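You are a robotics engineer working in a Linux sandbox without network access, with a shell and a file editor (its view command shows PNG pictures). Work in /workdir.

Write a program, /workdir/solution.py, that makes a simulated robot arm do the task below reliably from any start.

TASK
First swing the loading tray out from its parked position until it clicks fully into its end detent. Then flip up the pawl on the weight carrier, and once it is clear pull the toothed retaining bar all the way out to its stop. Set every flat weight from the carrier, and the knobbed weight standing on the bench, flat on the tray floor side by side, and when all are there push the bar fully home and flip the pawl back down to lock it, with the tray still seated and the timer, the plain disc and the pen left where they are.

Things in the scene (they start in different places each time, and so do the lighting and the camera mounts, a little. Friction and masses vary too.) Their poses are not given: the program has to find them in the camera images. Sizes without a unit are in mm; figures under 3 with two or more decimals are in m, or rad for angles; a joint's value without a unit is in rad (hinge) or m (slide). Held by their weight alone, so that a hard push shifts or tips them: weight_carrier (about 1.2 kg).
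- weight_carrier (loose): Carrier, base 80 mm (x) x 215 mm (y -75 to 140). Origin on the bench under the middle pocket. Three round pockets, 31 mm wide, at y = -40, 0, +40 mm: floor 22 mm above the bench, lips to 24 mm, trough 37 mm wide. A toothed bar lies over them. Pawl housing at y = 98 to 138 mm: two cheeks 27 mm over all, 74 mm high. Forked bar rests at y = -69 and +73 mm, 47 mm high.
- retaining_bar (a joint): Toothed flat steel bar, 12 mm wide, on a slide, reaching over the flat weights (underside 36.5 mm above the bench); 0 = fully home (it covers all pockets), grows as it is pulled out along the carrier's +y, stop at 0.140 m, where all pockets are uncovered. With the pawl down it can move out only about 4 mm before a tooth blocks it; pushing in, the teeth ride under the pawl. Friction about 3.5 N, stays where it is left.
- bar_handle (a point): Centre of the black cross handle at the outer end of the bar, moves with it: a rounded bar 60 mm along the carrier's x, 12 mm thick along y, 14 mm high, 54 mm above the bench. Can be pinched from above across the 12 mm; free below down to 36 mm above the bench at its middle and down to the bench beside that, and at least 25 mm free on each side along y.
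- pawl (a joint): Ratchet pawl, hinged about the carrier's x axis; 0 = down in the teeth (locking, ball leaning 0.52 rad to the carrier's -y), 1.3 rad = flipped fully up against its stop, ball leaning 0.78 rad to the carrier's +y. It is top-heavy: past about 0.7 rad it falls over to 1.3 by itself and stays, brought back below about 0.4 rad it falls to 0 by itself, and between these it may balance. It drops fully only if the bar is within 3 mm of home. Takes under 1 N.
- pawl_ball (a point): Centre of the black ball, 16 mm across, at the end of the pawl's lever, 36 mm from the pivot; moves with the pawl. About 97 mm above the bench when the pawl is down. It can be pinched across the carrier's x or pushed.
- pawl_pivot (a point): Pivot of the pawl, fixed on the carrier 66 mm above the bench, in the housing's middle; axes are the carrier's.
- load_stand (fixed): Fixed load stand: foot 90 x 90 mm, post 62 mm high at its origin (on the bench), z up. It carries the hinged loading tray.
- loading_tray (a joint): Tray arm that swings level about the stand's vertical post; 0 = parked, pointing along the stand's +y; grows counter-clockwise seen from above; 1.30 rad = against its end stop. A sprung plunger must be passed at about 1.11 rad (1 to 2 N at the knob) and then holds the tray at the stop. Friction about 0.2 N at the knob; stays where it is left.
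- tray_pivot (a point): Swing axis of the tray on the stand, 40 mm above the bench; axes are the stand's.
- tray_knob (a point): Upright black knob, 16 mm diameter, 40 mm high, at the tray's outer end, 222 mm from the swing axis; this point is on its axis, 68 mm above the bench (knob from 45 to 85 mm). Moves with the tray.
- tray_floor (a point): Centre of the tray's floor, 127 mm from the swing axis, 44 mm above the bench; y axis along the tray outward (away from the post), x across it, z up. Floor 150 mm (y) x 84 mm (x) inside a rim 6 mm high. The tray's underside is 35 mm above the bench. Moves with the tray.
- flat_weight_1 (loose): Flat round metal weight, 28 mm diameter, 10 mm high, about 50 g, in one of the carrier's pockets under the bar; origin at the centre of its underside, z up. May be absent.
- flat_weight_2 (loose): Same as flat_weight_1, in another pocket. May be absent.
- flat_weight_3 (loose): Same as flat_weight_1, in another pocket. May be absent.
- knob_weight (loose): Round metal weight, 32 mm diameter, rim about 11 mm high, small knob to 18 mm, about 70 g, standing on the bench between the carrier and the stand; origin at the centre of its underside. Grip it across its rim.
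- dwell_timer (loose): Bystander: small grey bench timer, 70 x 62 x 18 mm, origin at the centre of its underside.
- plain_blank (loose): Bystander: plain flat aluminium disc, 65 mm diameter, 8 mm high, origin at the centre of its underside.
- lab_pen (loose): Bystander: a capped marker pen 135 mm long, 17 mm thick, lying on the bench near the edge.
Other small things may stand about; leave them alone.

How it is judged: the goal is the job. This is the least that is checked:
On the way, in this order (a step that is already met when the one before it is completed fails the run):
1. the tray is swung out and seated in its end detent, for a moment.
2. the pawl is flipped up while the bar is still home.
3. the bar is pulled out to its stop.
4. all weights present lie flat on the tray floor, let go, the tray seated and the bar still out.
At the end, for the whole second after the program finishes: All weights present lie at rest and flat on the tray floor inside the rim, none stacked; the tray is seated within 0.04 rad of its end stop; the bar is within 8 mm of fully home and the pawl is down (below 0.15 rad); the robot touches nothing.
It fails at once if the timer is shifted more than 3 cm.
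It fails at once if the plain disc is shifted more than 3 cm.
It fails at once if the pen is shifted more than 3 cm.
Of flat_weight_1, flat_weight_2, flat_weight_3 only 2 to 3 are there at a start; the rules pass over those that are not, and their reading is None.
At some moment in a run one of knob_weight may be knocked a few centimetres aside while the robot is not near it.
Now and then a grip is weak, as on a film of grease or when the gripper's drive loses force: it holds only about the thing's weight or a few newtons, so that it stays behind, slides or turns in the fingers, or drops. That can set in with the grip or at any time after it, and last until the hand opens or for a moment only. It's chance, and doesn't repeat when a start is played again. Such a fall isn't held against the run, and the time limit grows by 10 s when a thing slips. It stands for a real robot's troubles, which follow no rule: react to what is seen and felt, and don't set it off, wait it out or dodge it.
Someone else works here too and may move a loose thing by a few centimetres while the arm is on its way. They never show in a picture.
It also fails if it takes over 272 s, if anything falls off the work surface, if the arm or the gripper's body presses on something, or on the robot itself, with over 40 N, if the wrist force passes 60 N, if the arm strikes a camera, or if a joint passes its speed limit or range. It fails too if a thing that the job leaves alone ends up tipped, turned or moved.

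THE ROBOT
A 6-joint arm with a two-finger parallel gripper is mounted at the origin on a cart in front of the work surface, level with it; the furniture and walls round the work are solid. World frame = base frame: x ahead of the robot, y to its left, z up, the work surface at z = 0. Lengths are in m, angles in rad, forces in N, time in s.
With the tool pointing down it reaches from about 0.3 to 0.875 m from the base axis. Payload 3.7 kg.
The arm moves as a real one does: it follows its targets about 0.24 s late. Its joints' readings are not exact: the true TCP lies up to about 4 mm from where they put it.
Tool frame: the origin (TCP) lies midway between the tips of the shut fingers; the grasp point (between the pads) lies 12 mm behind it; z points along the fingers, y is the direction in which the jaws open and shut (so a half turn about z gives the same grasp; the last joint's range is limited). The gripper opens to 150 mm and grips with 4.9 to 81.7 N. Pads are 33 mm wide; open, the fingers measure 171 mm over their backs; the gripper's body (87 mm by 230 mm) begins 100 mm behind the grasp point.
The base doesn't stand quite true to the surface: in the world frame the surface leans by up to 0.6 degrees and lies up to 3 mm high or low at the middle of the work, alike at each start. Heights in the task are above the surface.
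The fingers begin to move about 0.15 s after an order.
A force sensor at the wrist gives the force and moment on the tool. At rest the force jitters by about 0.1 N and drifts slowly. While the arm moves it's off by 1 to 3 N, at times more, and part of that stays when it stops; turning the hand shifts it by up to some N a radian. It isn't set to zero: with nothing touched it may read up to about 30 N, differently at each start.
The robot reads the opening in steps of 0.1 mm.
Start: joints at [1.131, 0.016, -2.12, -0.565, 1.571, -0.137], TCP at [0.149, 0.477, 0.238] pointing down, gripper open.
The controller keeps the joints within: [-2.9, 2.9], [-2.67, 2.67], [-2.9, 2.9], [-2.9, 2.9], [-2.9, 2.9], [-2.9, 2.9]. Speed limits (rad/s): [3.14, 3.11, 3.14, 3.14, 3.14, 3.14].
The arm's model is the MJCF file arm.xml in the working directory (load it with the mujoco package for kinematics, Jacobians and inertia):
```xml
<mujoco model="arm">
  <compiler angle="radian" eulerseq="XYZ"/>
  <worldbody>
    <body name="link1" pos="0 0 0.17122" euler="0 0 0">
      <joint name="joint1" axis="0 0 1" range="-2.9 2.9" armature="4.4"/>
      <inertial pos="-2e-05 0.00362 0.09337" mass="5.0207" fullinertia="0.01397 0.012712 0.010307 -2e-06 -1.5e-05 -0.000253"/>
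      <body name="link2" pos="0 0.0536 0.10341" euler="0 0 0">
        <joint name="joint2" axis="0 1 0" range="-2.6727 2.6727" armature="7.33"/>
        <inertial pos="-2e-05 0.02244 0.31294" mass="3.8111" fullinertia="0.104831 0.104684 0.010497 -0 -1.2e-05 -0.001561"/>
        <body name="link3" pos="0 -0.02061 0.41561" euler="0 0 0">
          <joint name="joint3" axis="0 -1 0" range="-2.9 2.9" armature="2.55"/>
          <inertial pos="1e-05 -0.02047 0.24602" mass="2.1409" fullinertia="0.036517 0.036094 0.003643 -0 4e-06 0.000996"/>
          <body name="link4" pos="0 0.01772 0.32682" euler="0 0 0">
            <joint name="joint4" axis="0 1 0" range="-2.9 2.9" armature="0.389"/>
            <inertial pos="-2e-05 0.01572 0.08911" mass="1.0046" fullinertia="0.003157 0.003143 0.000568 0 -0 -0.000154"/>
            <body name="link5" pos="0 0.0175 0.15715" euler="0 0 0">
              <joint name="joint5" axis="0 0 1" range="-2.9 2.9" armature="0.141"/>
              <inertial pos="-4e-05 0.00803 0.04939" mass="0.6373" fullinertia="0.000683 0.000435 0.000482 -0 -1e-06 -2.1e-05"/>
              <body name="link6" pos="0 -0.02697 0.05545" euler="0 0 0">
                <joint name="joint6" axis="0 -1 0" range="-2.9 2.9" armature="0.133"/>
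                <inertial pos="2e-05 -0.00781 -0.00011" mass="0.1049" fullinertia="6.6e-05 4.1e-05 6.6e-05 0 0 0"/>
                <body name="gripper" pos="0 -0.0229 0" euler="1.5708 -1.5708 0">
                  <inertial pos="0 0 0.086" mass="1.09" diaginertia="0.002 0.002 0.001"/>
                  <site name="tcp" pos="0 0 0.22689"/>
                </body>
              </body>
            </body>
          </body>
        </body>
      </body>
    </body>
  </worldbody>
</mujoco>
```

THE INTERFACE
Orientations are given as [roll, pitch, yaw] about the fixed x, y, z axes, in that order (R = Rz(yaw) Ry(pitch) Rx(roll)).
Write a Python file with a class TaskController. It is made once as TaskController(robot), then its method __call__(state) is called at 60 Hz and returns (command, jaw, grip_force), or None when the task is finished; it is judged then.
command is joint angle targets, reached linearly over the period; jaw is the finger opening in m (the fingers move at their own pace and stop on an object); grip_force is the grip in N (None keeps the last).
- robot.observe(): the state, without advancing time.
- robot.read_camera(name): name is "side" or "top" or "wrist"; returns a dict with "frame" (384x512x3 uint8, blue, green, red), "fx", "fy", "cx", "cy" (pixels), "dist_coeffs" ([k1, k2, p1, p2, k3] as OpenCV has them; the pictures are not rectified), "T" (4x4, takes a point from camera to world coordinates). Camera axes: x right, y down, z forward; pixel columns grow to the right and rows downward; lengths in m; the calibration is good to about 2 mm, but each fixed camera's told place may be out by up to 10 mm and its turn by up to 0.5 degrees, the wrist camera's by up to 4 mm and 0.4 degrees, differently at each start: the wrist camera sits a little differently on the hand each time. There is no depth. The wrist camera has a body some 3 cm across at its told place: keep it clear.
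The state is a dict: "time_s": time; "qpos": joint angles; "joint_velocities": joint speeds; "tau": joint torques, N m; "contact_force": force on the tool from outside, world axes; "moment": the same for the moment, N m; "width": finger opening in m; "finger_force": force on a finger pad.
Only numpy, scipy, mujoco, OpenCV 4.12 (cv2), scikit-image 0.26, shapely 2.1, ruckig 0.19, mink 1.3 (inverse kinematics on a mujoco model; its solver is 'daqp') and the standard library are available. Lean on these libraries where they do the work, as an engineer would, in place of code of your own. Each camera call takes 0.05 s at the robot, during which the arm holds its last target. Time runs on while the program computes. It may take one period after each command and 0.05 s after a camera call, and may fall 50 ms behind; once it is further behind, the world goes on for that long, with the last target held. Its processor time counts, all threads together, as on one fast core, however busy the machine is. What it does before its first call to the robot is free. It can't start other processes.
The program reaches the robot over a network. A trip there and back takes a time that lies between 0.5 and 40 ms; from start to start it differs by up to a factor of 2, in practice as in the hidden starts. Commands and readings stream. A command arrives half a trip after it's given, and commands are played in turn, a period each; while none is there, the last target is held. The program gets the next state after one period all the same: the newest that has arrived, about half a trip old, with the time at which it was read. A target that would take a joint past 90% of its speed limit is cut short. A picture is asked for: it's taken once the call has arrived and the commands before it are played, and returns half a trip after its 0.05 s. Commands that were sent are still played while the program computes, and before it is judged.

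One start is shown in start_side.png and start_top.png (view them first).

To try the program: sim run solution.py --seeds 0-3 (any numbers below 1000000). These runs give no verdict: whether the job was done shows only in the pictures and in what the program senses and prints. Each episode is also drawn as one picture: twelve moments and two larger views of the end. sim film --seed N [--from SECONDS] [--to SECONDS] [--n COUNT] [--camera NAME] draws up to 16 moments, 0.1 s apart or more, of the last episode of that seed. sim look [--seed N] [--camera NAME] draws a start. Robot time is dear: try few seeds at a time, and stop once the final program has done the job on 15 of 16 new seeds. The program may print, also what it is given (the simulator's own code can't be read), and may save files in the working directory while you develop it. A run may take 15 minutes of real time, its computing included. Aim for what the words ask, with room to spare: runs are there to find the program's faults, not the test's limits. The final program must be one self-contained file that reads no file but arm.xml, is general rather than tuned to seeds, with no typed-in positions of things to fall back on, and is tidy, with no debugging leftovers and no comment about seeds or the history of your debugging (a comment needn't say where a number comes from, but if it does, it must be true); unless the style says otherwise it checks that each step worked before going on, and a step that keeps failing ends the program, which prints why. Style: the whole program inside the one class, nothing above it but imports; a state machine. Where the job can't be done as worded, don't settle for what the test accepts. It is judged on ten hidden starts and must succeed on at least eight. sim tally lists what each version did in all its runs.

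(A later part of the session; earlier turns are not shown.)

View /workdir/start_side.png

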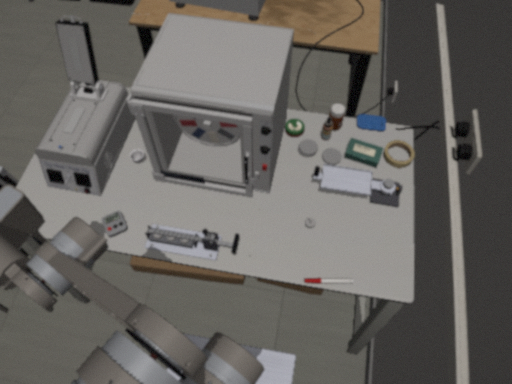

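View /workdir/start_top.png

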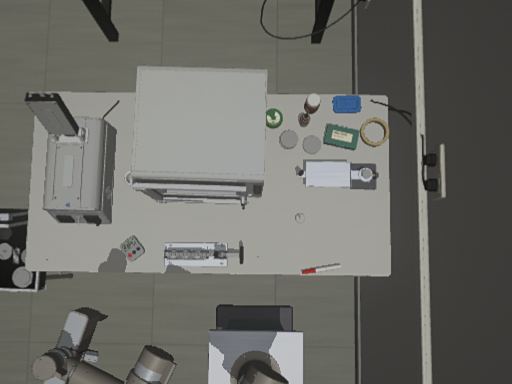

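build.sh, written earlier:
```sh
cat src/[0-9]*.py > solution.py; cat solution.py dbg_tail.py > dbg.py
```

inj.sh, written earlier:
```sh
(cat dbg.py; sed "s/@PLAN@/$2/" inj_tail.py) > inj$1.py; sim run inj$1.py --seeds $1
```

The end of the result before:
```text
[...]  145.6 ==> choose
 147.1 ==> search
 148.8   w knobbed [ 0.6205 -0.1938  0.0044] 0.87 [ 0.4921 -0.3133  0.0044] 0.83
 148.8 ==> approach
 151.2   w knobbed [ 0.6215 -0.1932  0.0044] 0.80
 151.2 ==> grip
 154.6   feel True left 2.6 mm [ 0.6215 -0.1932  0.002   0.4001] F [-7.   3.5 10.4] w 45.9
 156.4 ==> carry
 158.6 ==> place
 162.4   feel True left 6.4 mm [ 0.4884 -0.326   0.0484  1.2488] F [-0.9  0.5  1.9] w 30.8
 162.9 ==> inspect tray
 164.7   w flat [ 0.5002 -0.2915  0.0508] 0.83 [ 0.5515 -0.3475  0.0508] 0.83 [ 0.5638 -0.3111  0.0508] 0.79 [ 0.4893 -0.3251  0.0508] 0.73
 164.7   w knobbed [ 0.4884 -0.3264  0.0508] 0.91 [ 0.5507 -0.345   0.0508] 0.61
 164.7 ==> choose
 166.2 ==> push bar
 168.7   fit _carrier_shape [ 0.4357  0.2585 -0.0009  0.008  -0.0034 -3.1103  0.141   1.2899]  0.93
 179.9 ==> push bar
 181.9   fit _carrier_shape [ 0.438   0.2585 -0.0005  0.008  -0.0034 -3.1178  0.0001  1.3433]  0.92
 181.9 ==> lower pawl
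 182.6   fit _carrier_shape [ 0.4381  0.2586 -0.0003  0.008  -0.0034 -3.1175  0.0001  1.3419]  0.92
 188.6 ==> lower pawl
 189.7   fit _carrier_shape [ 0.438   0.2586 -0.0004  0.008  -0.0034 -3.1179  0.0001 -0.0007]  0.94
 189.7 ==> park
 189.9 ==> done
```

```bash
cd /workdir; python3 - <<'E'
from off import *
a=load('15540')[0];b=load('00447')[0]
f=lambda s,x:min(s,key=lambda v:abs(v['t']-x))
mont([draw(v) for v in (f(a,72.9),f(a,130),f(a,157.5),f(a,132.8),f(b,127.5),f(b,130))],2)
E
sim film --seed 7 --from 64.6 --to 66.1 --n 16 --camera wrist; cp pics/$(ls -t pics | head -1) w.png
```

View /workdir/m.png

View /workdir/w.png

```text
picture: /workdir/pics/part_1_7.png
```

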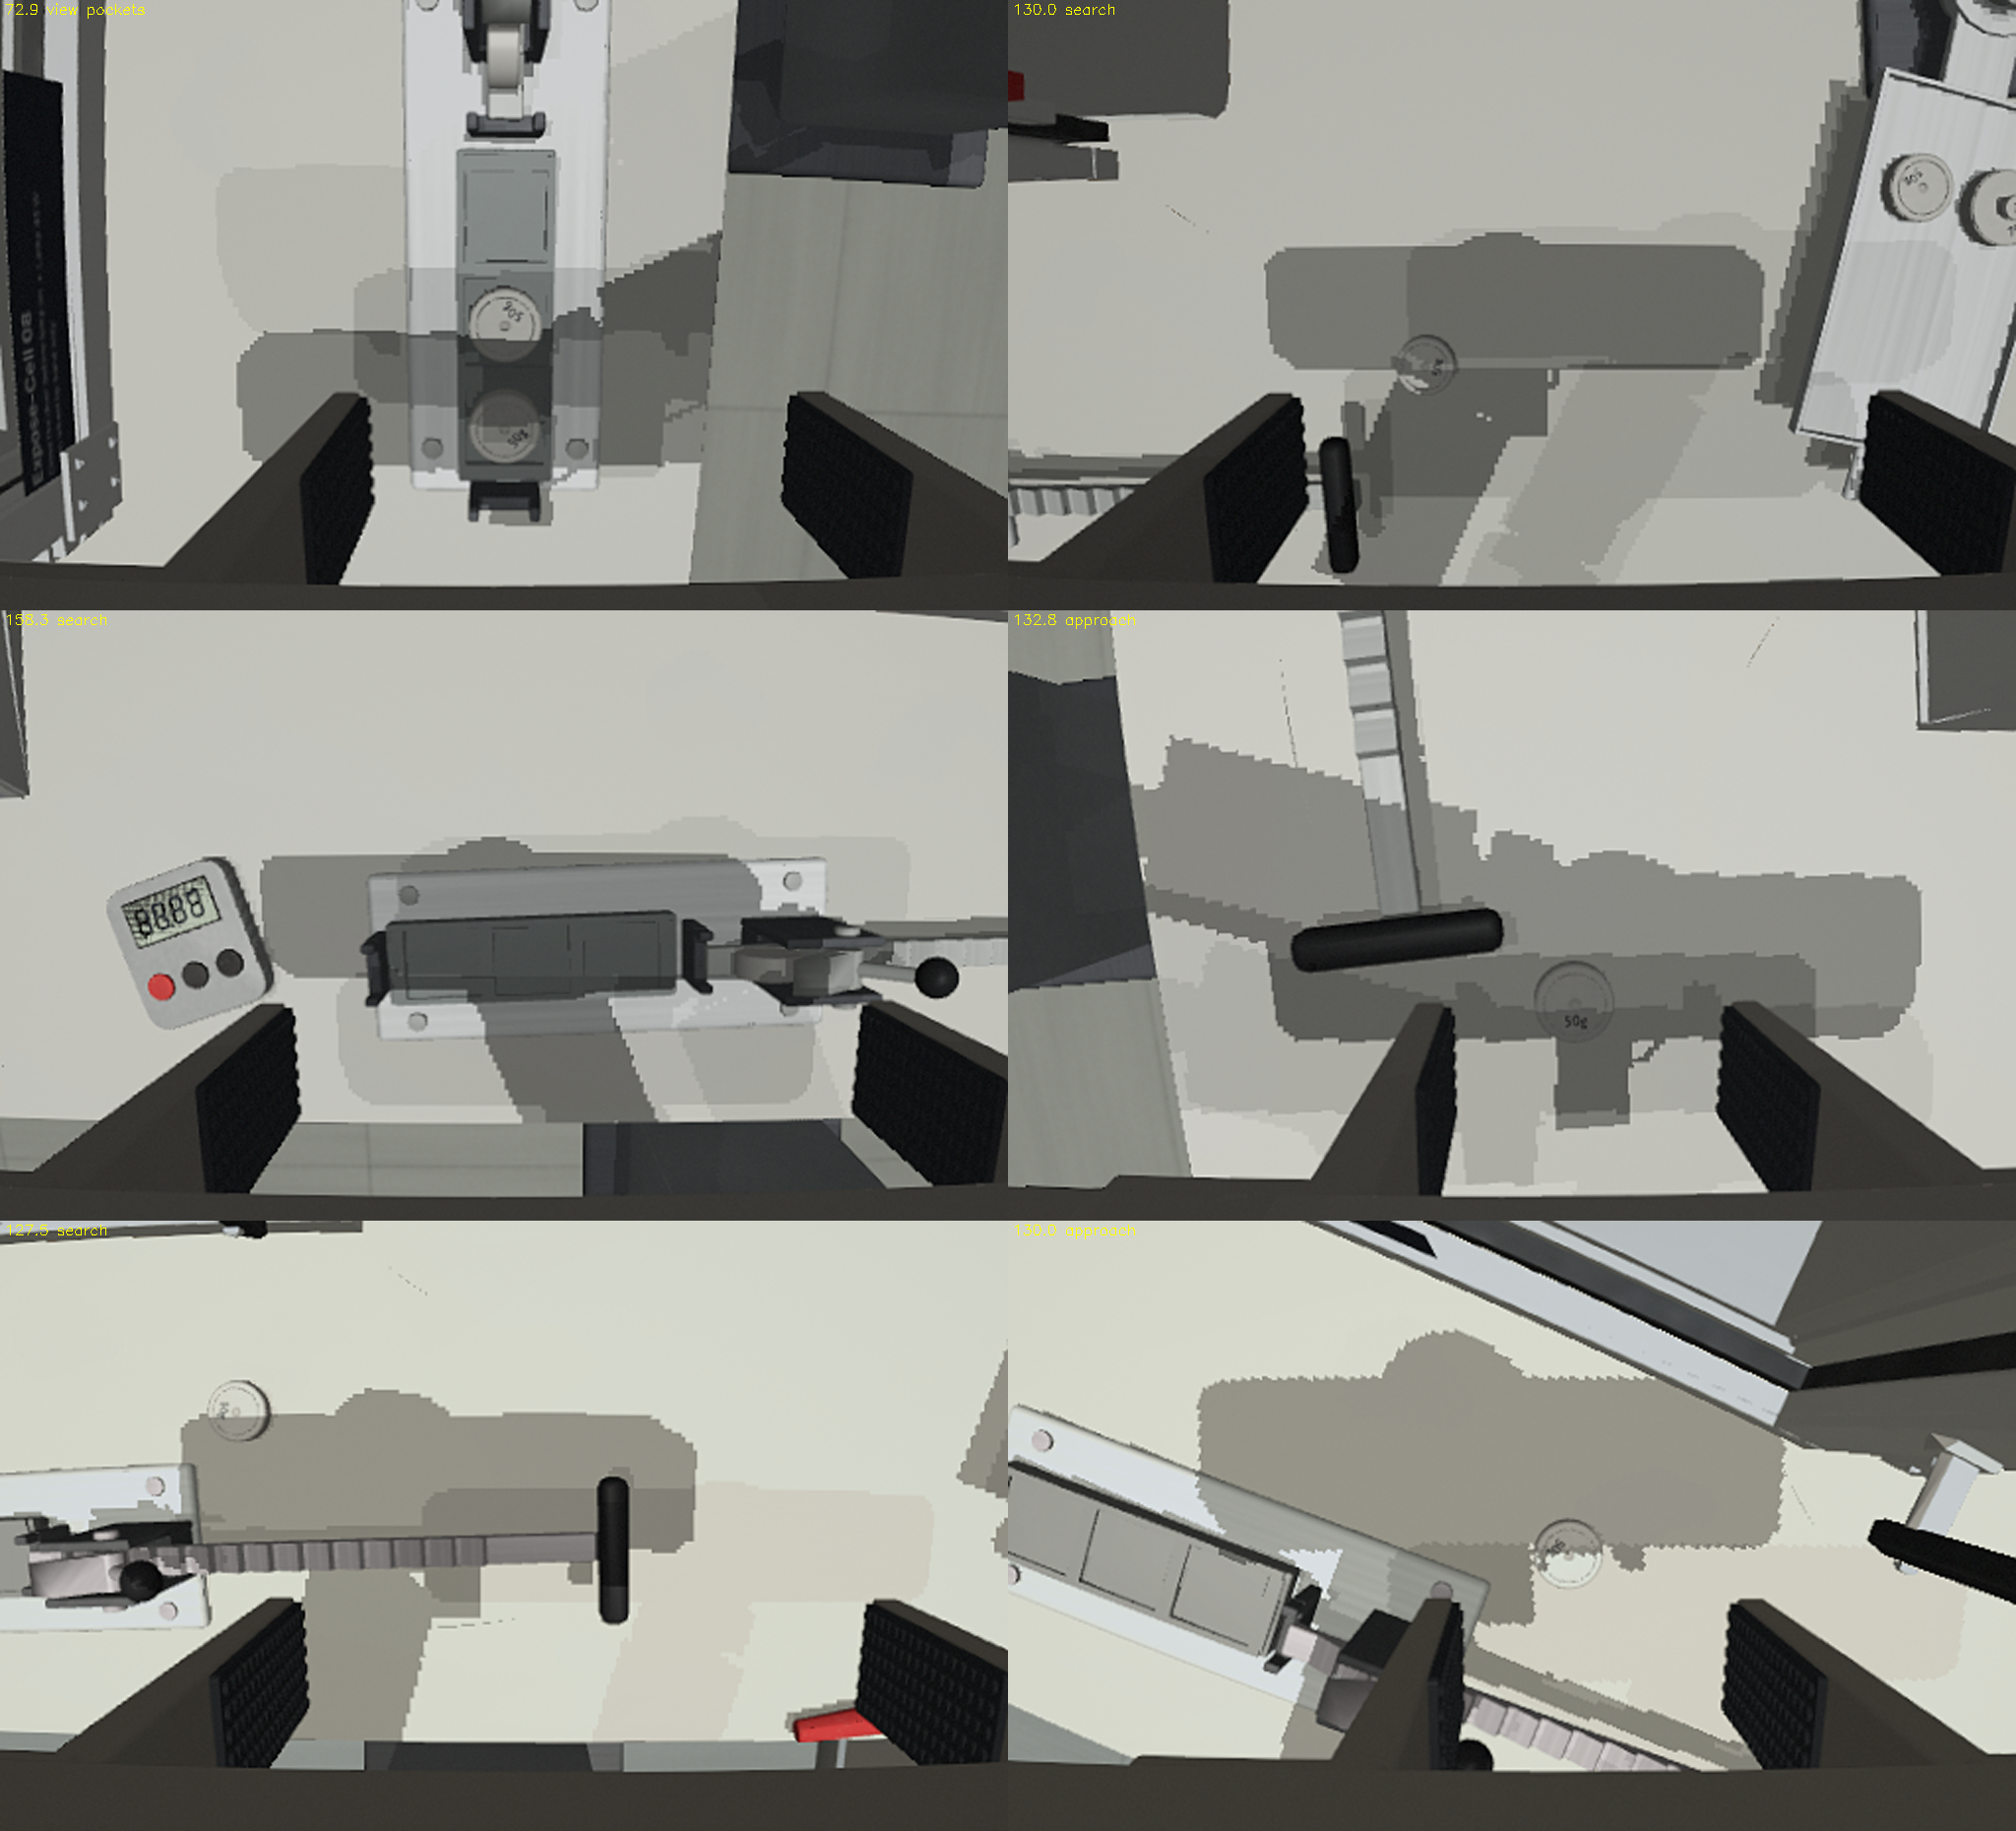

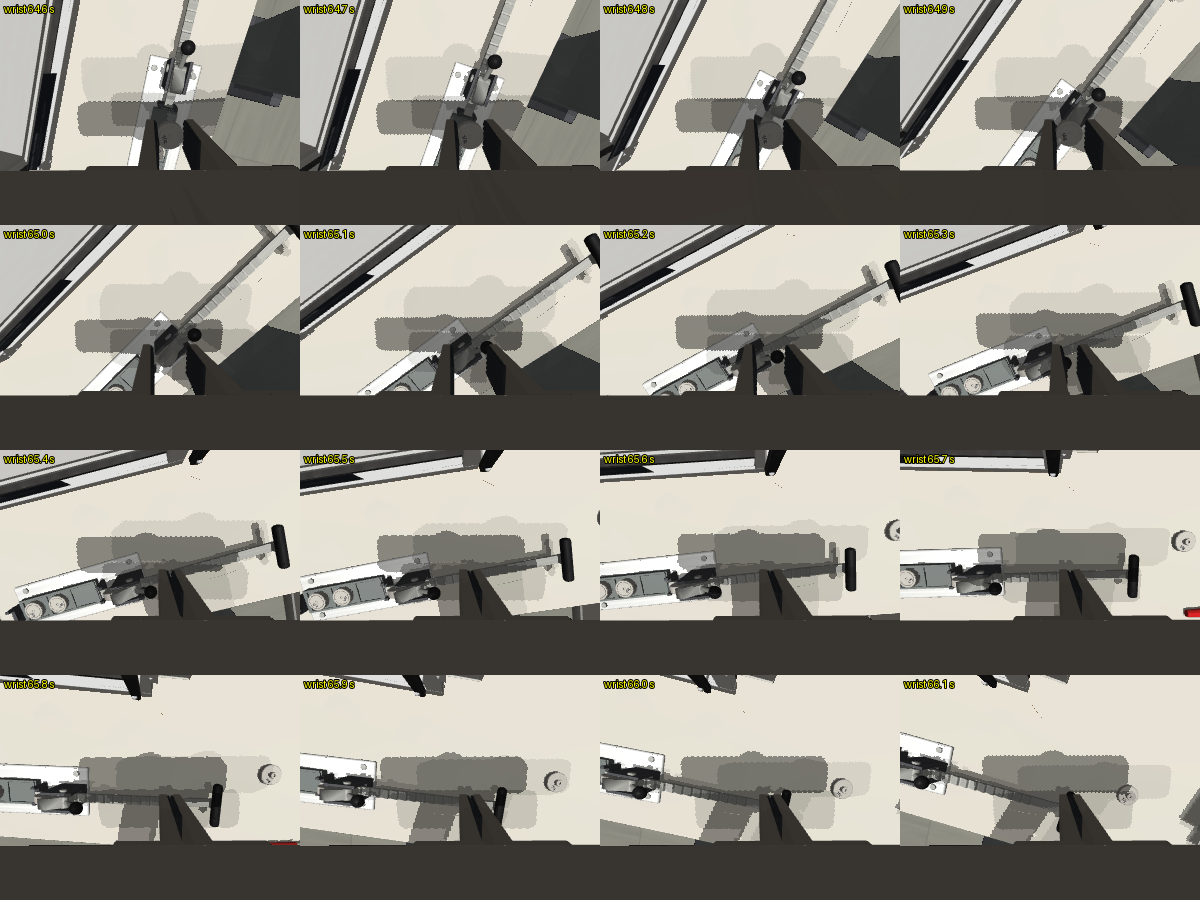

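```bash
cd /workdir; sim film --seed 7 --from 64.9 --to 66.0 --n 12 --camera side; cp pics/$(ls -t pics | head -1) w.png; python3 - <<'E'
from off import *
a=load('15540')[0];b=load('00447')[0]
f=lambda s,x:min(s,key=lambda v:abs(v['t']-x))
print([(i,round(v['t'],1),v['tool'][:3,3].round(2).tolist()) for i,v in enumerate(a) if 148<v['t']<161])
mont([draw(v) for v in (f(a,154.9),f(a,156.6),f(a,52.3),f(b,130),f(b,52.7),f(a,160))],2)
E
```

View /workdir/m.png

View /workdir/w.png

```text
picture: /workdir/pics/part_2_7.png
[(25, 149.9, [0.5, -0.16, 0.17]), (26, 151.4, [0.57, -0.21, 0.17]), (27, 153.1, [0.4, -0.28, 0.17]), (28, 154.9, [0.43, -0.04, 0.17]), (29, 156.6, [0.43, 0.11, 0.17]), (30, 158.3, [0.43, 0.26, 0.17]), (31, 160.1, [0.43, 0.41, 0.17])]
```

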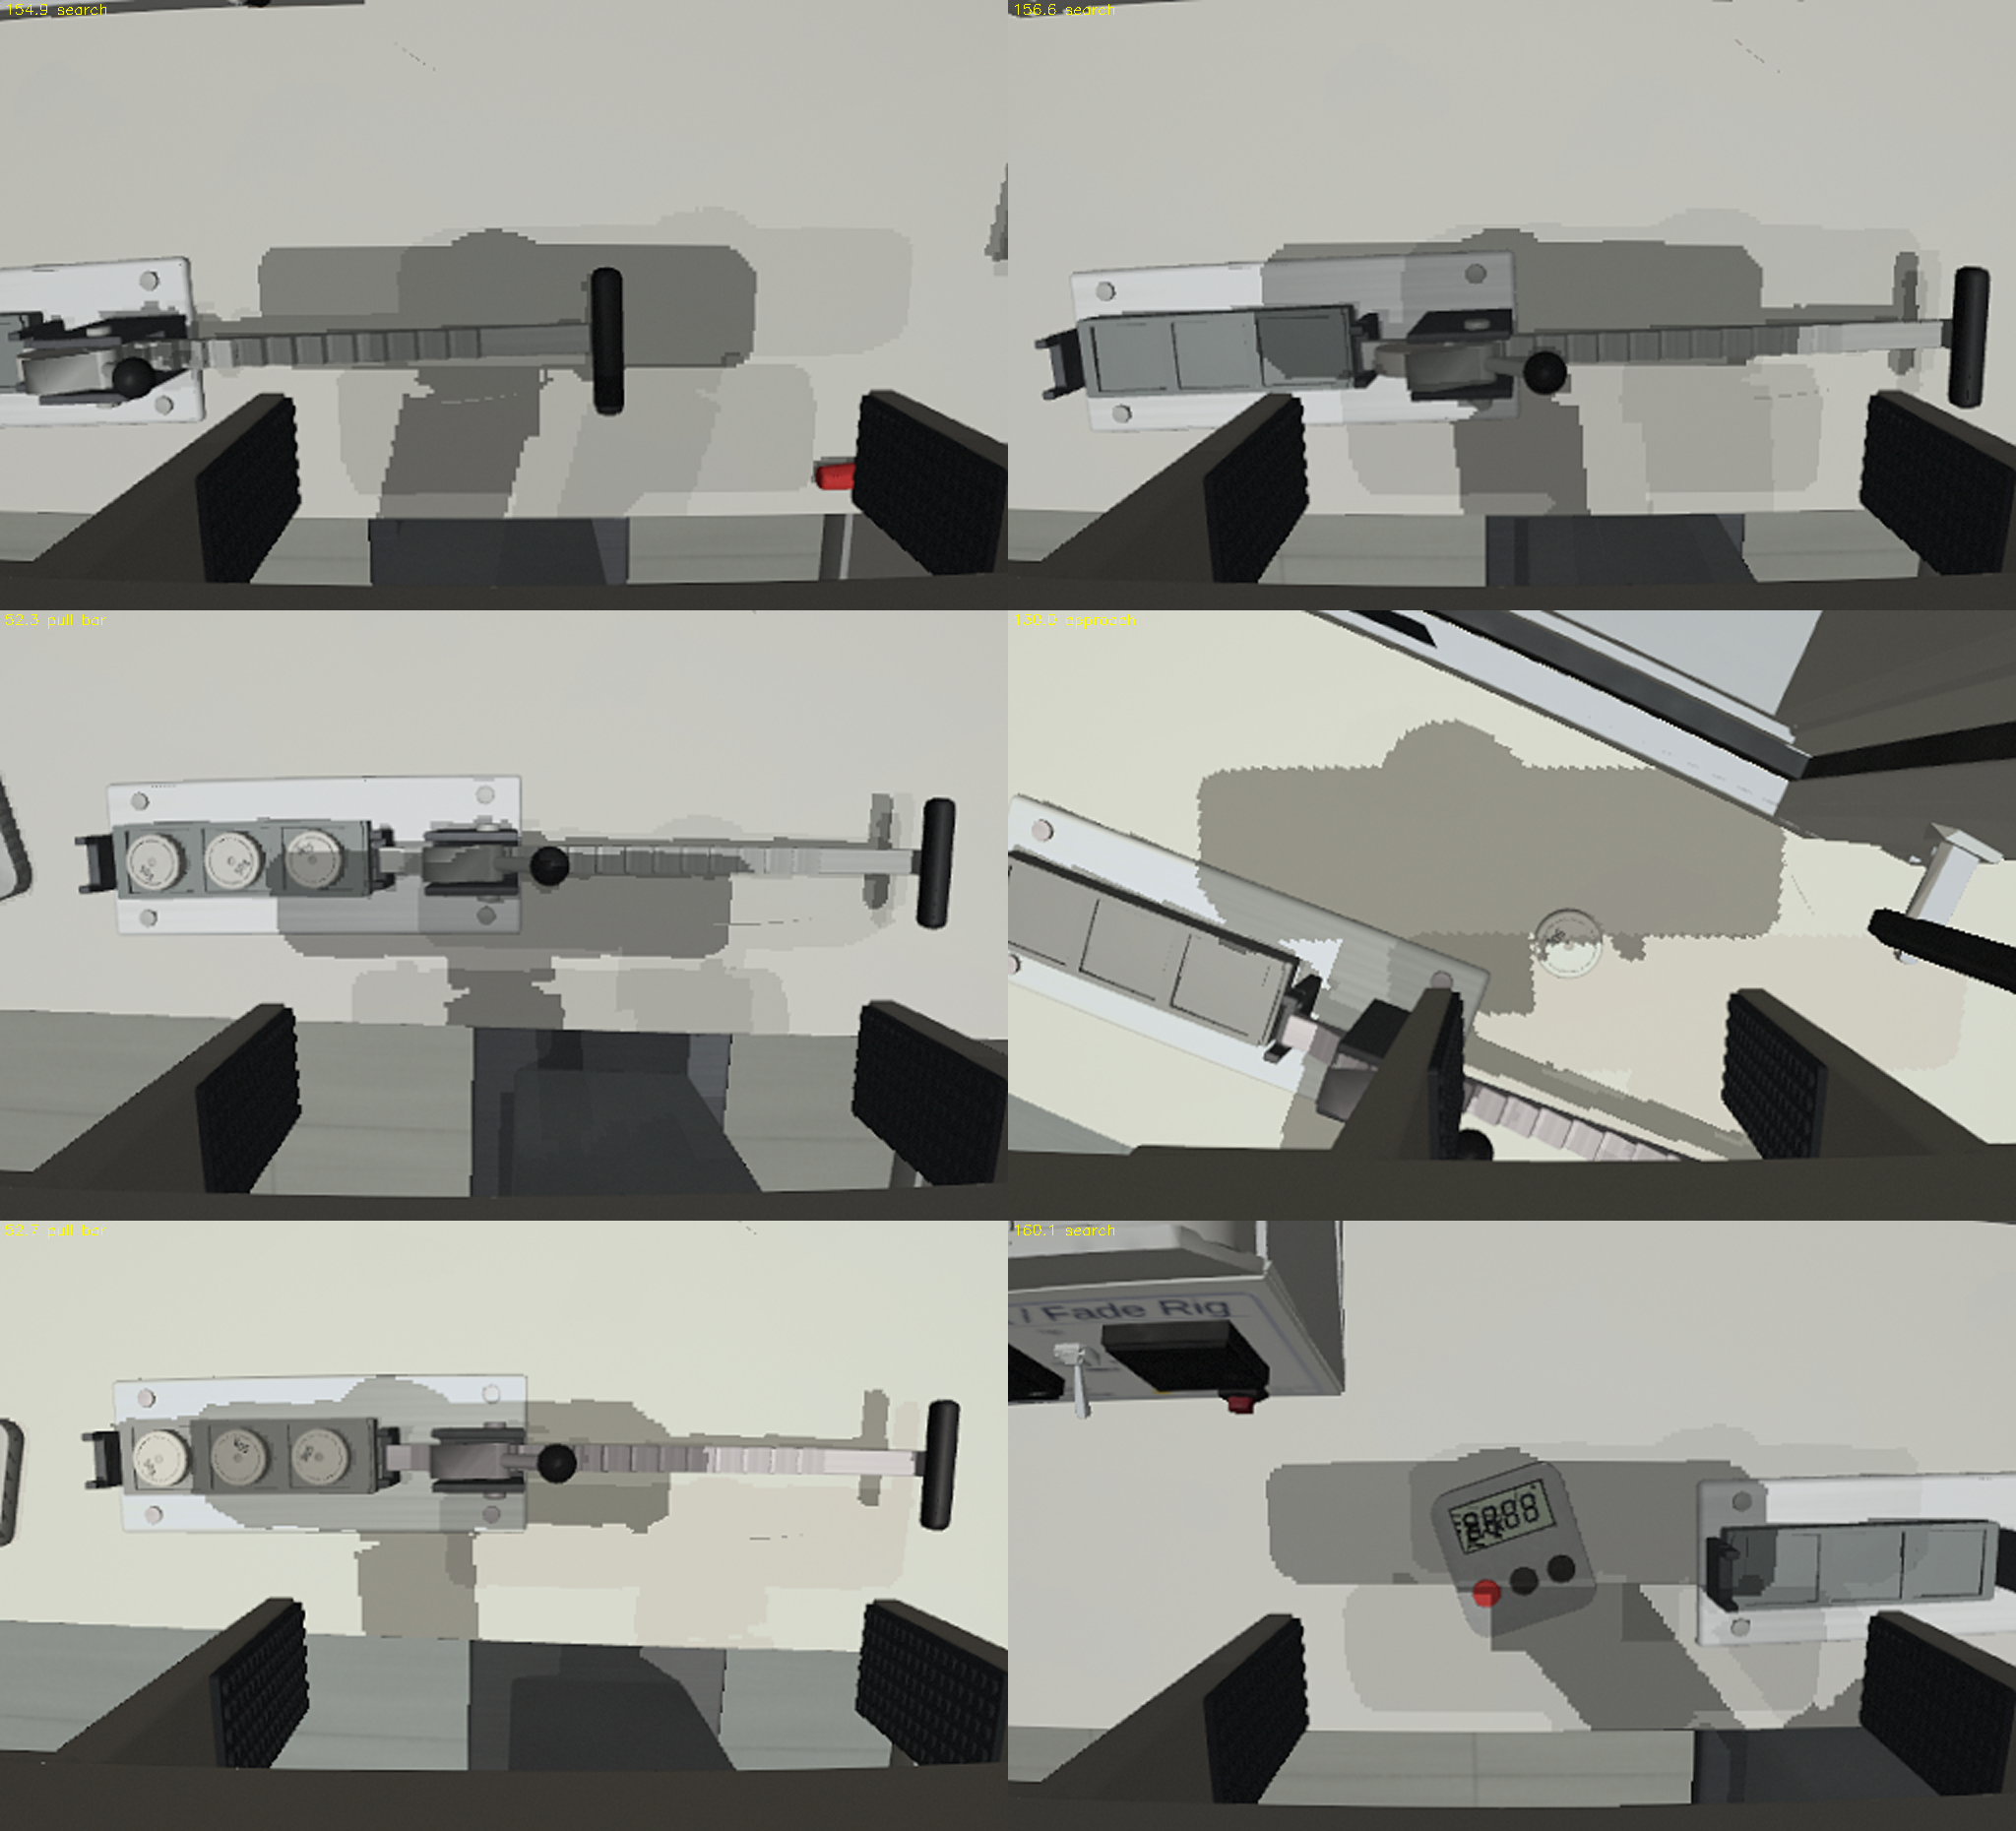

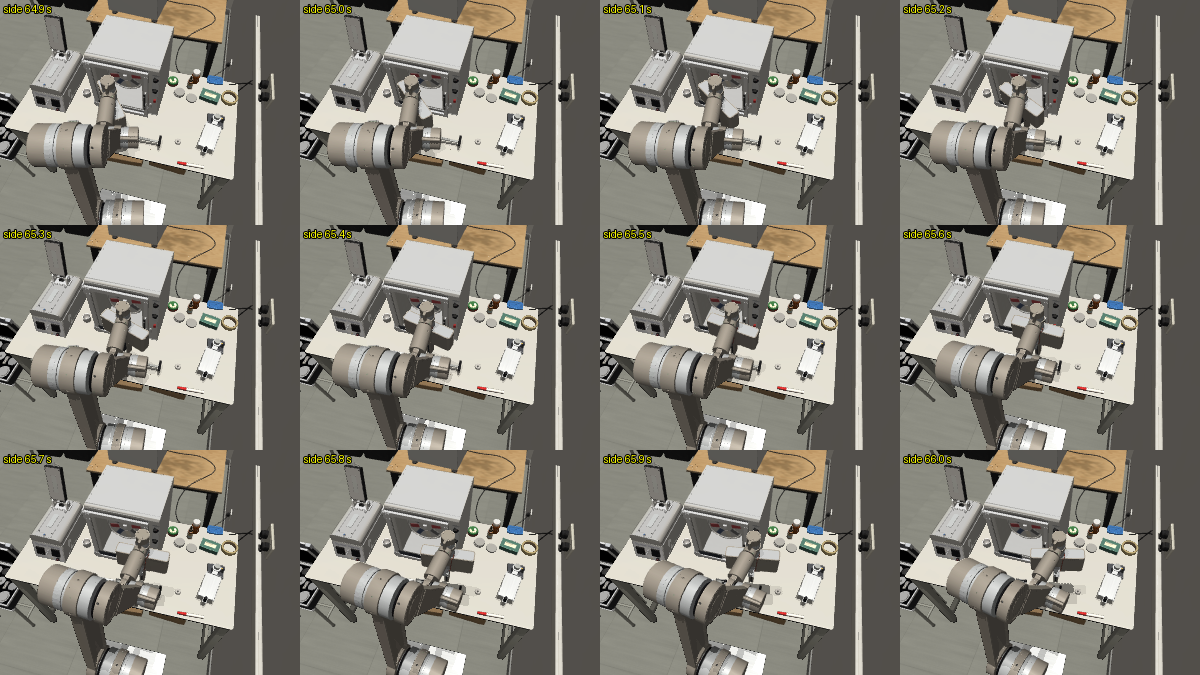

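```bash
cd /workdir; python3 - <<'E'
from off import *
b=load('00447')[0]
f=lambda s,x:min(s,key=lambda v:abs(v['t']-x))
def ray(v,uv):
    v=use(v);T=t._camera(v);K=np.array([[v['fx'],0,v['cx']],[0,v['fy'],v['cy']],[0,0,1]])
    u=cv2.undistortPoints(np.array([[uv]],float)/1.969,K,v['dist_coeffs'])[0,0];return T[:3,3],T[:3,:3]@np.r_[u,1]
for uv in ((870,312),(900,350),(1000,375)):
    o,d=ray(f(b,130),uv);print('lever if y=.05',o+d*(.05-o[1])/d[1],o)
o,d=ray(f(b,130),(765,203));print('door foot',o+d*(.02-o[2])/d[2])
from ed import *
rep('''        weight["rest"] = self._free_spot(weight)
        for _ in self._travel(self._above(weight["rest"]), self.CARRY):''','''        weight["rest"], via = self._free_spot(weight), []
        if self._to_local(self.carrier, self.hand[:3])[1] < 0.07:
            # Round the pawl's housing, not over it: a weight that falls between the cheeks is stuck.
            via = [self._above(np.r_[self.hand[:3], max(self.hand[3], -0.6)]),
                   self._above(np.r_[self._to_world(self.carrier, [-0.035, 0.065, 0]), 0.2])]
        for _ in self._travel(self._above(weight["rest"]), self.CARRY, via):''')
rep("def _travel(self, goal, pace=FAST):","def _travel(self, goal, pace=FAST, via=()):")
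rep("((-0.17, -0.2), (-0.3, 0.2))","((-0.17, 0.1), (-0.3, 0.2))")
rep("yield from self._move(*sorted(gates","yield from self._move(*via, *sorted(gates")
rep('''                yield from self._settle(0.002)
                if self._holding():''','''                yield from self._settle(0.002)
                yield from self._move(self.hand + np.r_[self._way_out(weight), 0, 0], pace=self.SLOW)
                yield from self._settle(0.002)
                if self._holding():''')
between("    def _finger_outlines(","    def _obstacles",'''    def _finger_outlines(self, point, yaw, radius, gap):
        """The ground the fingers cover between an opening of `gap` and their grip on a weight."""
        pose = np.r_[point[:2], 0, 0, 0, yaw]
        return shapely.MultiPolygon([self._outline(pose, -0.0165, 0.0165, side * (radius - 0.001), side * (gap / 2 + 0.011))
                                     for side in (-1, 1)])

''')
rep("self._finger_outlines(hand, hand[3], self._opening(weight))",'self._finger_outlines(hand, hand[3], self.RADIUS[weight["kind"]], self._opening(weight))')
rep("self._finger_outlines(spot + offset, yaw, 2 * radius + 0.008)","self._finger_outlines(spot + offset, yaw, radius, 2 * radius + 0.008)")
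rep("    def _free_spot(",'''    def _way_out(self, weight):
        """The shortest level shift that brings a gripped weight out from under the bar, its handle or the tray."""
        point, radius = weight["pose"][:3], self.RADIUS[weight["kind"]]
        above = shapely.union_all([outline for outline, top in self._obstacles() if top > point[2] + 0.02])
        shifts = [distance * np.array([np.cos(turn), np.sin(turn)]) for distance in np.arange(0, 0.09, 0.005)
                  for turn in self.hand[3] + np.arange(8) * np.pi / 4]
        for shift in shifts:
            fingers = (self._finger_outlines(self.hand[:2] + part * shift, self.hand[3], radius, 2 * radius)
                       for part in np.linspace(0.2, 1, 5))
            if shapely.Point(point[:2] + shift).distance(above) > radius + 0.003 and not any(map(above.intersects, fingers)):
                return shift
        return np.zeros(2)

    def _free_spot(''')
# doubtful sightings: looked at from close by once the clear ones are used up
rep("def _find_weights(self, view, kind, centre, reach):","def _find_weights(self, view, kind, centre, reach, least=0.56):")
rep('if weight["score"] > 0.56), key','if weight["score"] > least), key')
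rep("np.r_[around[:2], bench], 0.16):","np.r_[around[:2], bench], 0.16, 0.42):")
rep('''            found = self._loose_weights((yield from self._look()), likely)
            if found:
                self.weight = found[0]
                return "approach"
''','''            for weight in self._loose_weights((yield from self._look()), likely):
                if weight["score"] > 0.54:
                    self.weight = weight
                    return "approach"
                if not self._tried_yaws(weight):
                    doubtful.append(weight)
        if doubtful:
            self.weight = self._distinct(doubtful)[0]
            return "approach"
''')
rep("        self.lost_at = None\n        while spots","        self.lost_at, doubtful = None, []\n        while spots")
rep('''        tried = [old for spot, old in self.spurned if np.linalg.norm(spot - point[:2]) < 0.01]\n''','''        tried = self._tried_yaws(weight)\n''')
rep('''        self.spurned.append((weight["pose"][:2], grasp[3]))\n''','')
rep('''            self.spurned.append((self.weight["pose"][:2], self.hand[3]))\n''','')
rep('''        self.lost_at = self.weight["pose"][:3]
''','''        self.lost_at = self.weight["pose"][:3]
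        self.misses.append((self.lost_at[:2], self.hand[3]))
''')
rep("self.spurned = []                       #","self.misses = []                        #")
rep("    def _missing_kinds(",'''    def _tried_yaws(self, weight):
        return [yaw for place, yaw in self.misses if np.linalg.norm(place - weight["pose"][:2]) < 0.01]

    def _missing_kinds(''')
rep('weight["pose"][:3], 0.012)])','weight["pose"][:3], 0.012, 0.5)])')
rep("(1.3, 0.02, 0.07, 0.15)","(1.3, 0.035, 0.07, 0.15)")
E
sed -i 's/def _find_weights(s,v,k,c,r):/def _find_weights(s,v,k,c,*r):/; s/_find_weights(v,k,c,r)/_find_weights(v,k,c,*r)/' dbg_tail.py; sh build.sh
cat > under_tail.py <<'E'

Base3=TaskController
class TaskController(Base3):
    """test harness: first puts the knobbed weight where the handle will end up"""
    moved=False
    def _raise_pawl(s):
        if not s.moved:
            s.moved=True
            yield from s._search_bench(); yield from s._approach(); yield from s._grip_weight()
            p=s._to_world(s.carrier,[-.028,.335,0]);g=np.r_[p[:2],s._bench_level(p)+.002,0]
            yield from s._travel(s._above(g)); yield from s._descend(g); yield from s._set_jaw(.05)
        return (yield from super()._raise_pawl())
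E
cat dbg.py under_tail.py > under.py
sim run under.py --seeds 3 > o1 & sh inj.sh 7 "{0:1.6,2:2.7,4:5.2}" > o2 & wait; cat o1 o2;  for f in $(ls -tr d/*.txt|tail -2); do echo $f; awk '$1>60' $f | grep -vE "shot|_shape|choose" | cut -c1-130; done
```

```text
lever if y=.05 [0.5546 0.05   0.1507] [0.5455 0.1392 0.3322]
lever if y=.05 [0.5491 0.05   0.1709] [0.5455 0.1392 0.3322]
lever if y=.05 [0.5517 0.05   0.2054] [0.5455 0.1392 0.3322]
door foot [0.5824 0.0446 0.02  ]
seed 3: ran (153.66 s, 10.23 s of it while the program computed)
  peaks (forces smoothed over 0.04 s; joint_speed as a share of its limit): {'wrist_N': 18.08, 'joint_speed': 0.64}; upsets: ['knob_weight was moved 25 mm at 9.5 s', 'knob_weight knocked at 44.1 s']
  printed:
    log 59275
    Finished: 3 weights on the tray, bar home, pawl down.
    carrier [ 0.4124  0.2283 -3.0848  0.0002 -0.0061] from [0.4094 0.2341] stand [ 0.6478 -0.3573 -0.0315  1.2952] {'not all weights are on the tray': 4, 'the pockets are not empty': 2}
seed 3 drawn, picture: /workdir/pics/film_14_3.png
1 run
seed 7: ran (191.38 s, 17.63 s of it while the program computed)
  peaks (forces smoothed over 0.04 s; joint_speed as a share of its limit): {'wrist_N': 17.42, 'joint_speed': 0.67}; upsets: ['knob_weight knocked at 13.2 s']
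  printed:
    log 15540
    The weight slipped out of the hand.
    The weight slipped out of the hand.
    The weight did not come with the hand.
    Giving up in state 'search': a weight is nowhere to be seen after 1 tries.
    carrier [ 0.4291  0.2641 -3.1081  0.1409  1.2843] from [0.4281 0.2672] stand [ 0.6574 -0.341   0.0807  1.2962] {'the pockets are not empty': 4, 'not all weights are on the tray': 6, 'a weight is nowhere to be seen': 2}
seed 7 drawn, picture: /workdir/pics/film_15_7.png
1 run
d/59275.txt
  63.8 ==> pull bar
  66.1   w flat [0.4085 0.272  0.0204] 0.75 [0.4127 0.1915 0.0204] 0.71
  66.4 ==> view pockets
  68.3   w flat [0.4092 0.2719 0.0207] 0.78 [0.4137 0.1919 0.0207] 0.76
  68.3 ==> approach
  70.5   w flat [0.4136 0.1923 0.0207] 0.95
  73.2   feel True left 6.8 mm [ 0.4136  0.1923  0.0316 -1.5083] F [-1.5 -0.6  5.3] w 0.5
  73.6 ==> grip
  75.9   feel False left 0.0 mm [ 0.4136  0.1923  0.0246 -1.5083] F [-0.2 -0.1  0. ] w 42.0
  76.9 ==> carry
  81.7 ==> place
  85.5   feel True left 6.6 mm [ 0.5644 -0.3113  0.0499  1.2625] F [-0.3  0.7  1.8] w 26.8
  86.0 ==> inspect tray
  87.8   w flat [ 0.5647 -0.3109  0.0504] 0.70
  89.2 ==> view pockets
  92.4   w flat [0.4093 0.272  0.0218] 0.77
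  92.4 ==> approach
  94.5   w flat [0.4089 0.272  0.0218] 0.95
  94.5 ==> grip
  96.7   feel False left 0.0 mm [ 0.4089  0.272   0.0248 -1.5081] F [ 0.  -0.2 -0.1] w 42.0
  97.8 ==> carry
 102.7 ==> place
 106.3   feel True left 7.5 mm [ 0.5527 -0.3472  0.051   1.2618] F [-0.1  0.5  1.8] w 26.7
 106.8 ==> inspect tray
 108.6   w flat [ 0.5524 -0.3453  0.0504] 0.76 [ 0.5647 -0.311   0.0504] 0.69
 110.0 ==> search
 111.7   w knobbed [ 0.5667 -0.3329  0.0042] 0.86 [ 0.454  -0.1511  0.0042] 0.77
 111.7 ==> approach
 113.9   w knobbed [ 0.4549 -0.1509  0.0042] 0.87
 113.9 ==> grip
 117.6   feel True left 2.9 mm [ 0.4549 -0.151   0.0021  0.4   ] F [-5.1  3.2 10.3] w 45.9
 119.3 ==> carry
 121.4 ==> place
 125.2   feel True left 6.6 mm [ 0.5012 -0.2908  0.0482  1.263 ] F [-0.4  0.4  1.6] w 30.6
 125.6 ==> inspect tray
 127.5   w flat [ 0.5524 -0.3453  0.0504] 0.78 [ 0.5648 -0.311   0.0504] 0.75 [ 0.5009 -0.2907  0.0504] 0.70
 127.5   w knobbed [ 0.5014 -0.2904  0.0504] 0.81
 128.9 ==> push bar
 142.2 ==> push bar
 144.2 ==> lower pawl
 151.1 ==> lower pawl
 152.1 ==> park
 152.4 ==> done
d/15540.txt
  62.2   feel False left 0.0 mm [ 0.4296  0.2251  0.0243 -1.5366] F [0.2 0.1 0. ] w 42.0
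  63.2 ==> carry
  68.1 ==> inspect tray
  70.7 ==> view pockets
  74.0   w flat [0.429  0.2651 0.0216] 0.86 [0.4278 0.3049 0.0216] 0.86
  74.0 ==> approach
  76.0   w flat [0.4288 0.2649 0.0216] 0.95
  76.0 ==> grip
  78.3   feel False left 0.0 mm [ 0.4288  0.2649  0.0246 -1.537 ] F [0.2 0.  0. ] w 42.0
  79.4 ==> carry
  84.3 ==> place
  87.9   feel True left 7.5 mm [ 0.5692 -0.3046  0.0504  1.3719] F [0.2 0.7 2. ] w 26.7
  88.4 ==> inspect tray
  90.2   w flat [ 0.5696 -0.3045  0.05  ] 0.82
  91.6 ==> view pockets
  94.9   w flat [0.4279 0.305  0.0217] 0.89
  94.9 ==> approach
  96.9   w flat [0.4279 0.3048 0.0217] 0.96
  96.9 ==> grip
  99.2   feel False left 0.0 mm [ 0.4279  0.3048  0.0247 -1.5371] F [-0.1  0.1 -0.1] w 42.0
 100.3 ==> carry
 105.3 ==> inspect tray
 106.4   w flat [ 0.5695 -0.3045  0.05  ] 0.80
 107.9 ==> view pockets
 111.4 ==> search
 113.3   w flat [0.5012 0.248  0.0013] 0.76
 113.3   w knobbed [0.5001 0.2456 0.0013] 0.72
 113.3   w flat [0.5011 0.2453 0.0085] 0.77
 113.3   w flat [0.5009 0.2392 0.024 ] 0.78
 113.3 ==> approach
 116.0   w flat [0.5027 0.2476 0.0013] 0.82
 116.0 ==> grip
 119.4   feel True left 2.9 mm [ 0.4948  0.2468 -0.0008  0.1001] F [-9.5 -2.1 15.4] w 42.0
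 121.2 ==> search
 123.4   w flat [ 0.5032  0.2485 -0.    ] 0.78
 123.4   w knobbed [ 0.5029  0.2463 -0.    ] 0.53
 123.4   w flat [0.5031 0.2493 0.0085] 0.77
 123.4   w flat [0.5025 0.2494 0.024 ] 0.67
 123.4 ==> approach
 125.9   w flat [ 0.5024  0.2474 -0.    ] 0.84
 125.9 ==> grip
 129.1   feel True left 4.2 mm [ 0.4946  0.2458 -0.0008  0.2   ] F [-10.8  -2.7  16.9] w 42.0
 130.8 ==> carry
 134.8 ==> place
 138.4   feel True left 7.1 mm [ 0.5027 -0.2992  0.0482  1.3751] F [-0.5  0.7  1.8] w 26.9
 138.9 ==> inspect tray
 140.7   w flat [ 0.5695 -0.3045  0.05  ] 0.82 [ 0.5044 -0.2913  0.05  ] 0.78
 142.2 ==> search
 143.9   w flat [ 0.4803 -0.1586  0.0039] 0.60
 143.9   w knobbed [ 0.499  -0.3099  0.0039] 0.75 [ 0.4804 -0.1577  0.0039] 0.66
 143.9 ==> approach
 146.4   w knobbed [ 0.48   -0.1579  0.0039] 0.80
 146.4 ==> grip
 149.7   feel True left 3.2 mm [ 0.48   -0.158   0.0021  0.4   ] F [-8.   4.6 13.9] w 45.9
 151.4 ==> carry
 153.7 ==> place
 157.2   feel True left 8.1 mm [ 0.5617 -0.3415  0.0493  1.3763] F [-0.3  0.5  2.5] w 29.6
 157.7 ==> inspect tray
 159.4   w flat [ 0.5695 -0.3045  0.05  ] 0.83 [ 0.5045 -0.2913  0.05  ] 0.77 [ 0.5627 -0.3421  0.05  ] 0.60
 159.4   w knobbed [ 0.5624 -0.3417  0.05  ] 0.72
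 160.9 ==> search
 164.2   w flat [ 0.488  -0.3071  0.0046] 0.78 [ 0.5602 -0.3198  0.0046] 0.59 [ 0.6617 -0.3597  0.0046] 0.46
 165.9   w flat [ 0.5097 -0.2946  0.0046] 0.81 [ 0.4347 -0.3023  0.0046] 0.42
 172.9 ==> inspect tray
 176.3   w flat [ 0.5696 -0.3045  0.05  ] 0.84 [ 0.5043 -0.2911  0.05  ] 0.79
 176.3   w knobbed [ 0.5624 -0.3417  0.05  ] 0.77
 177.8 ==> search
 181.1   w flat [ 0.4881 -0.3071  0.0046] 0.86 [ 0.5603 -0.3198  0.0046] 0.60 [ 0.6615 -0.3596  0.0046] 0.47
 182.8   w flat [ 0.5097 -0.2946  0.0046] 0.82 [ 0.4345 -0.3022  0.0046] 0.49
 189.8 ==> park
 190.1 ==> done
```

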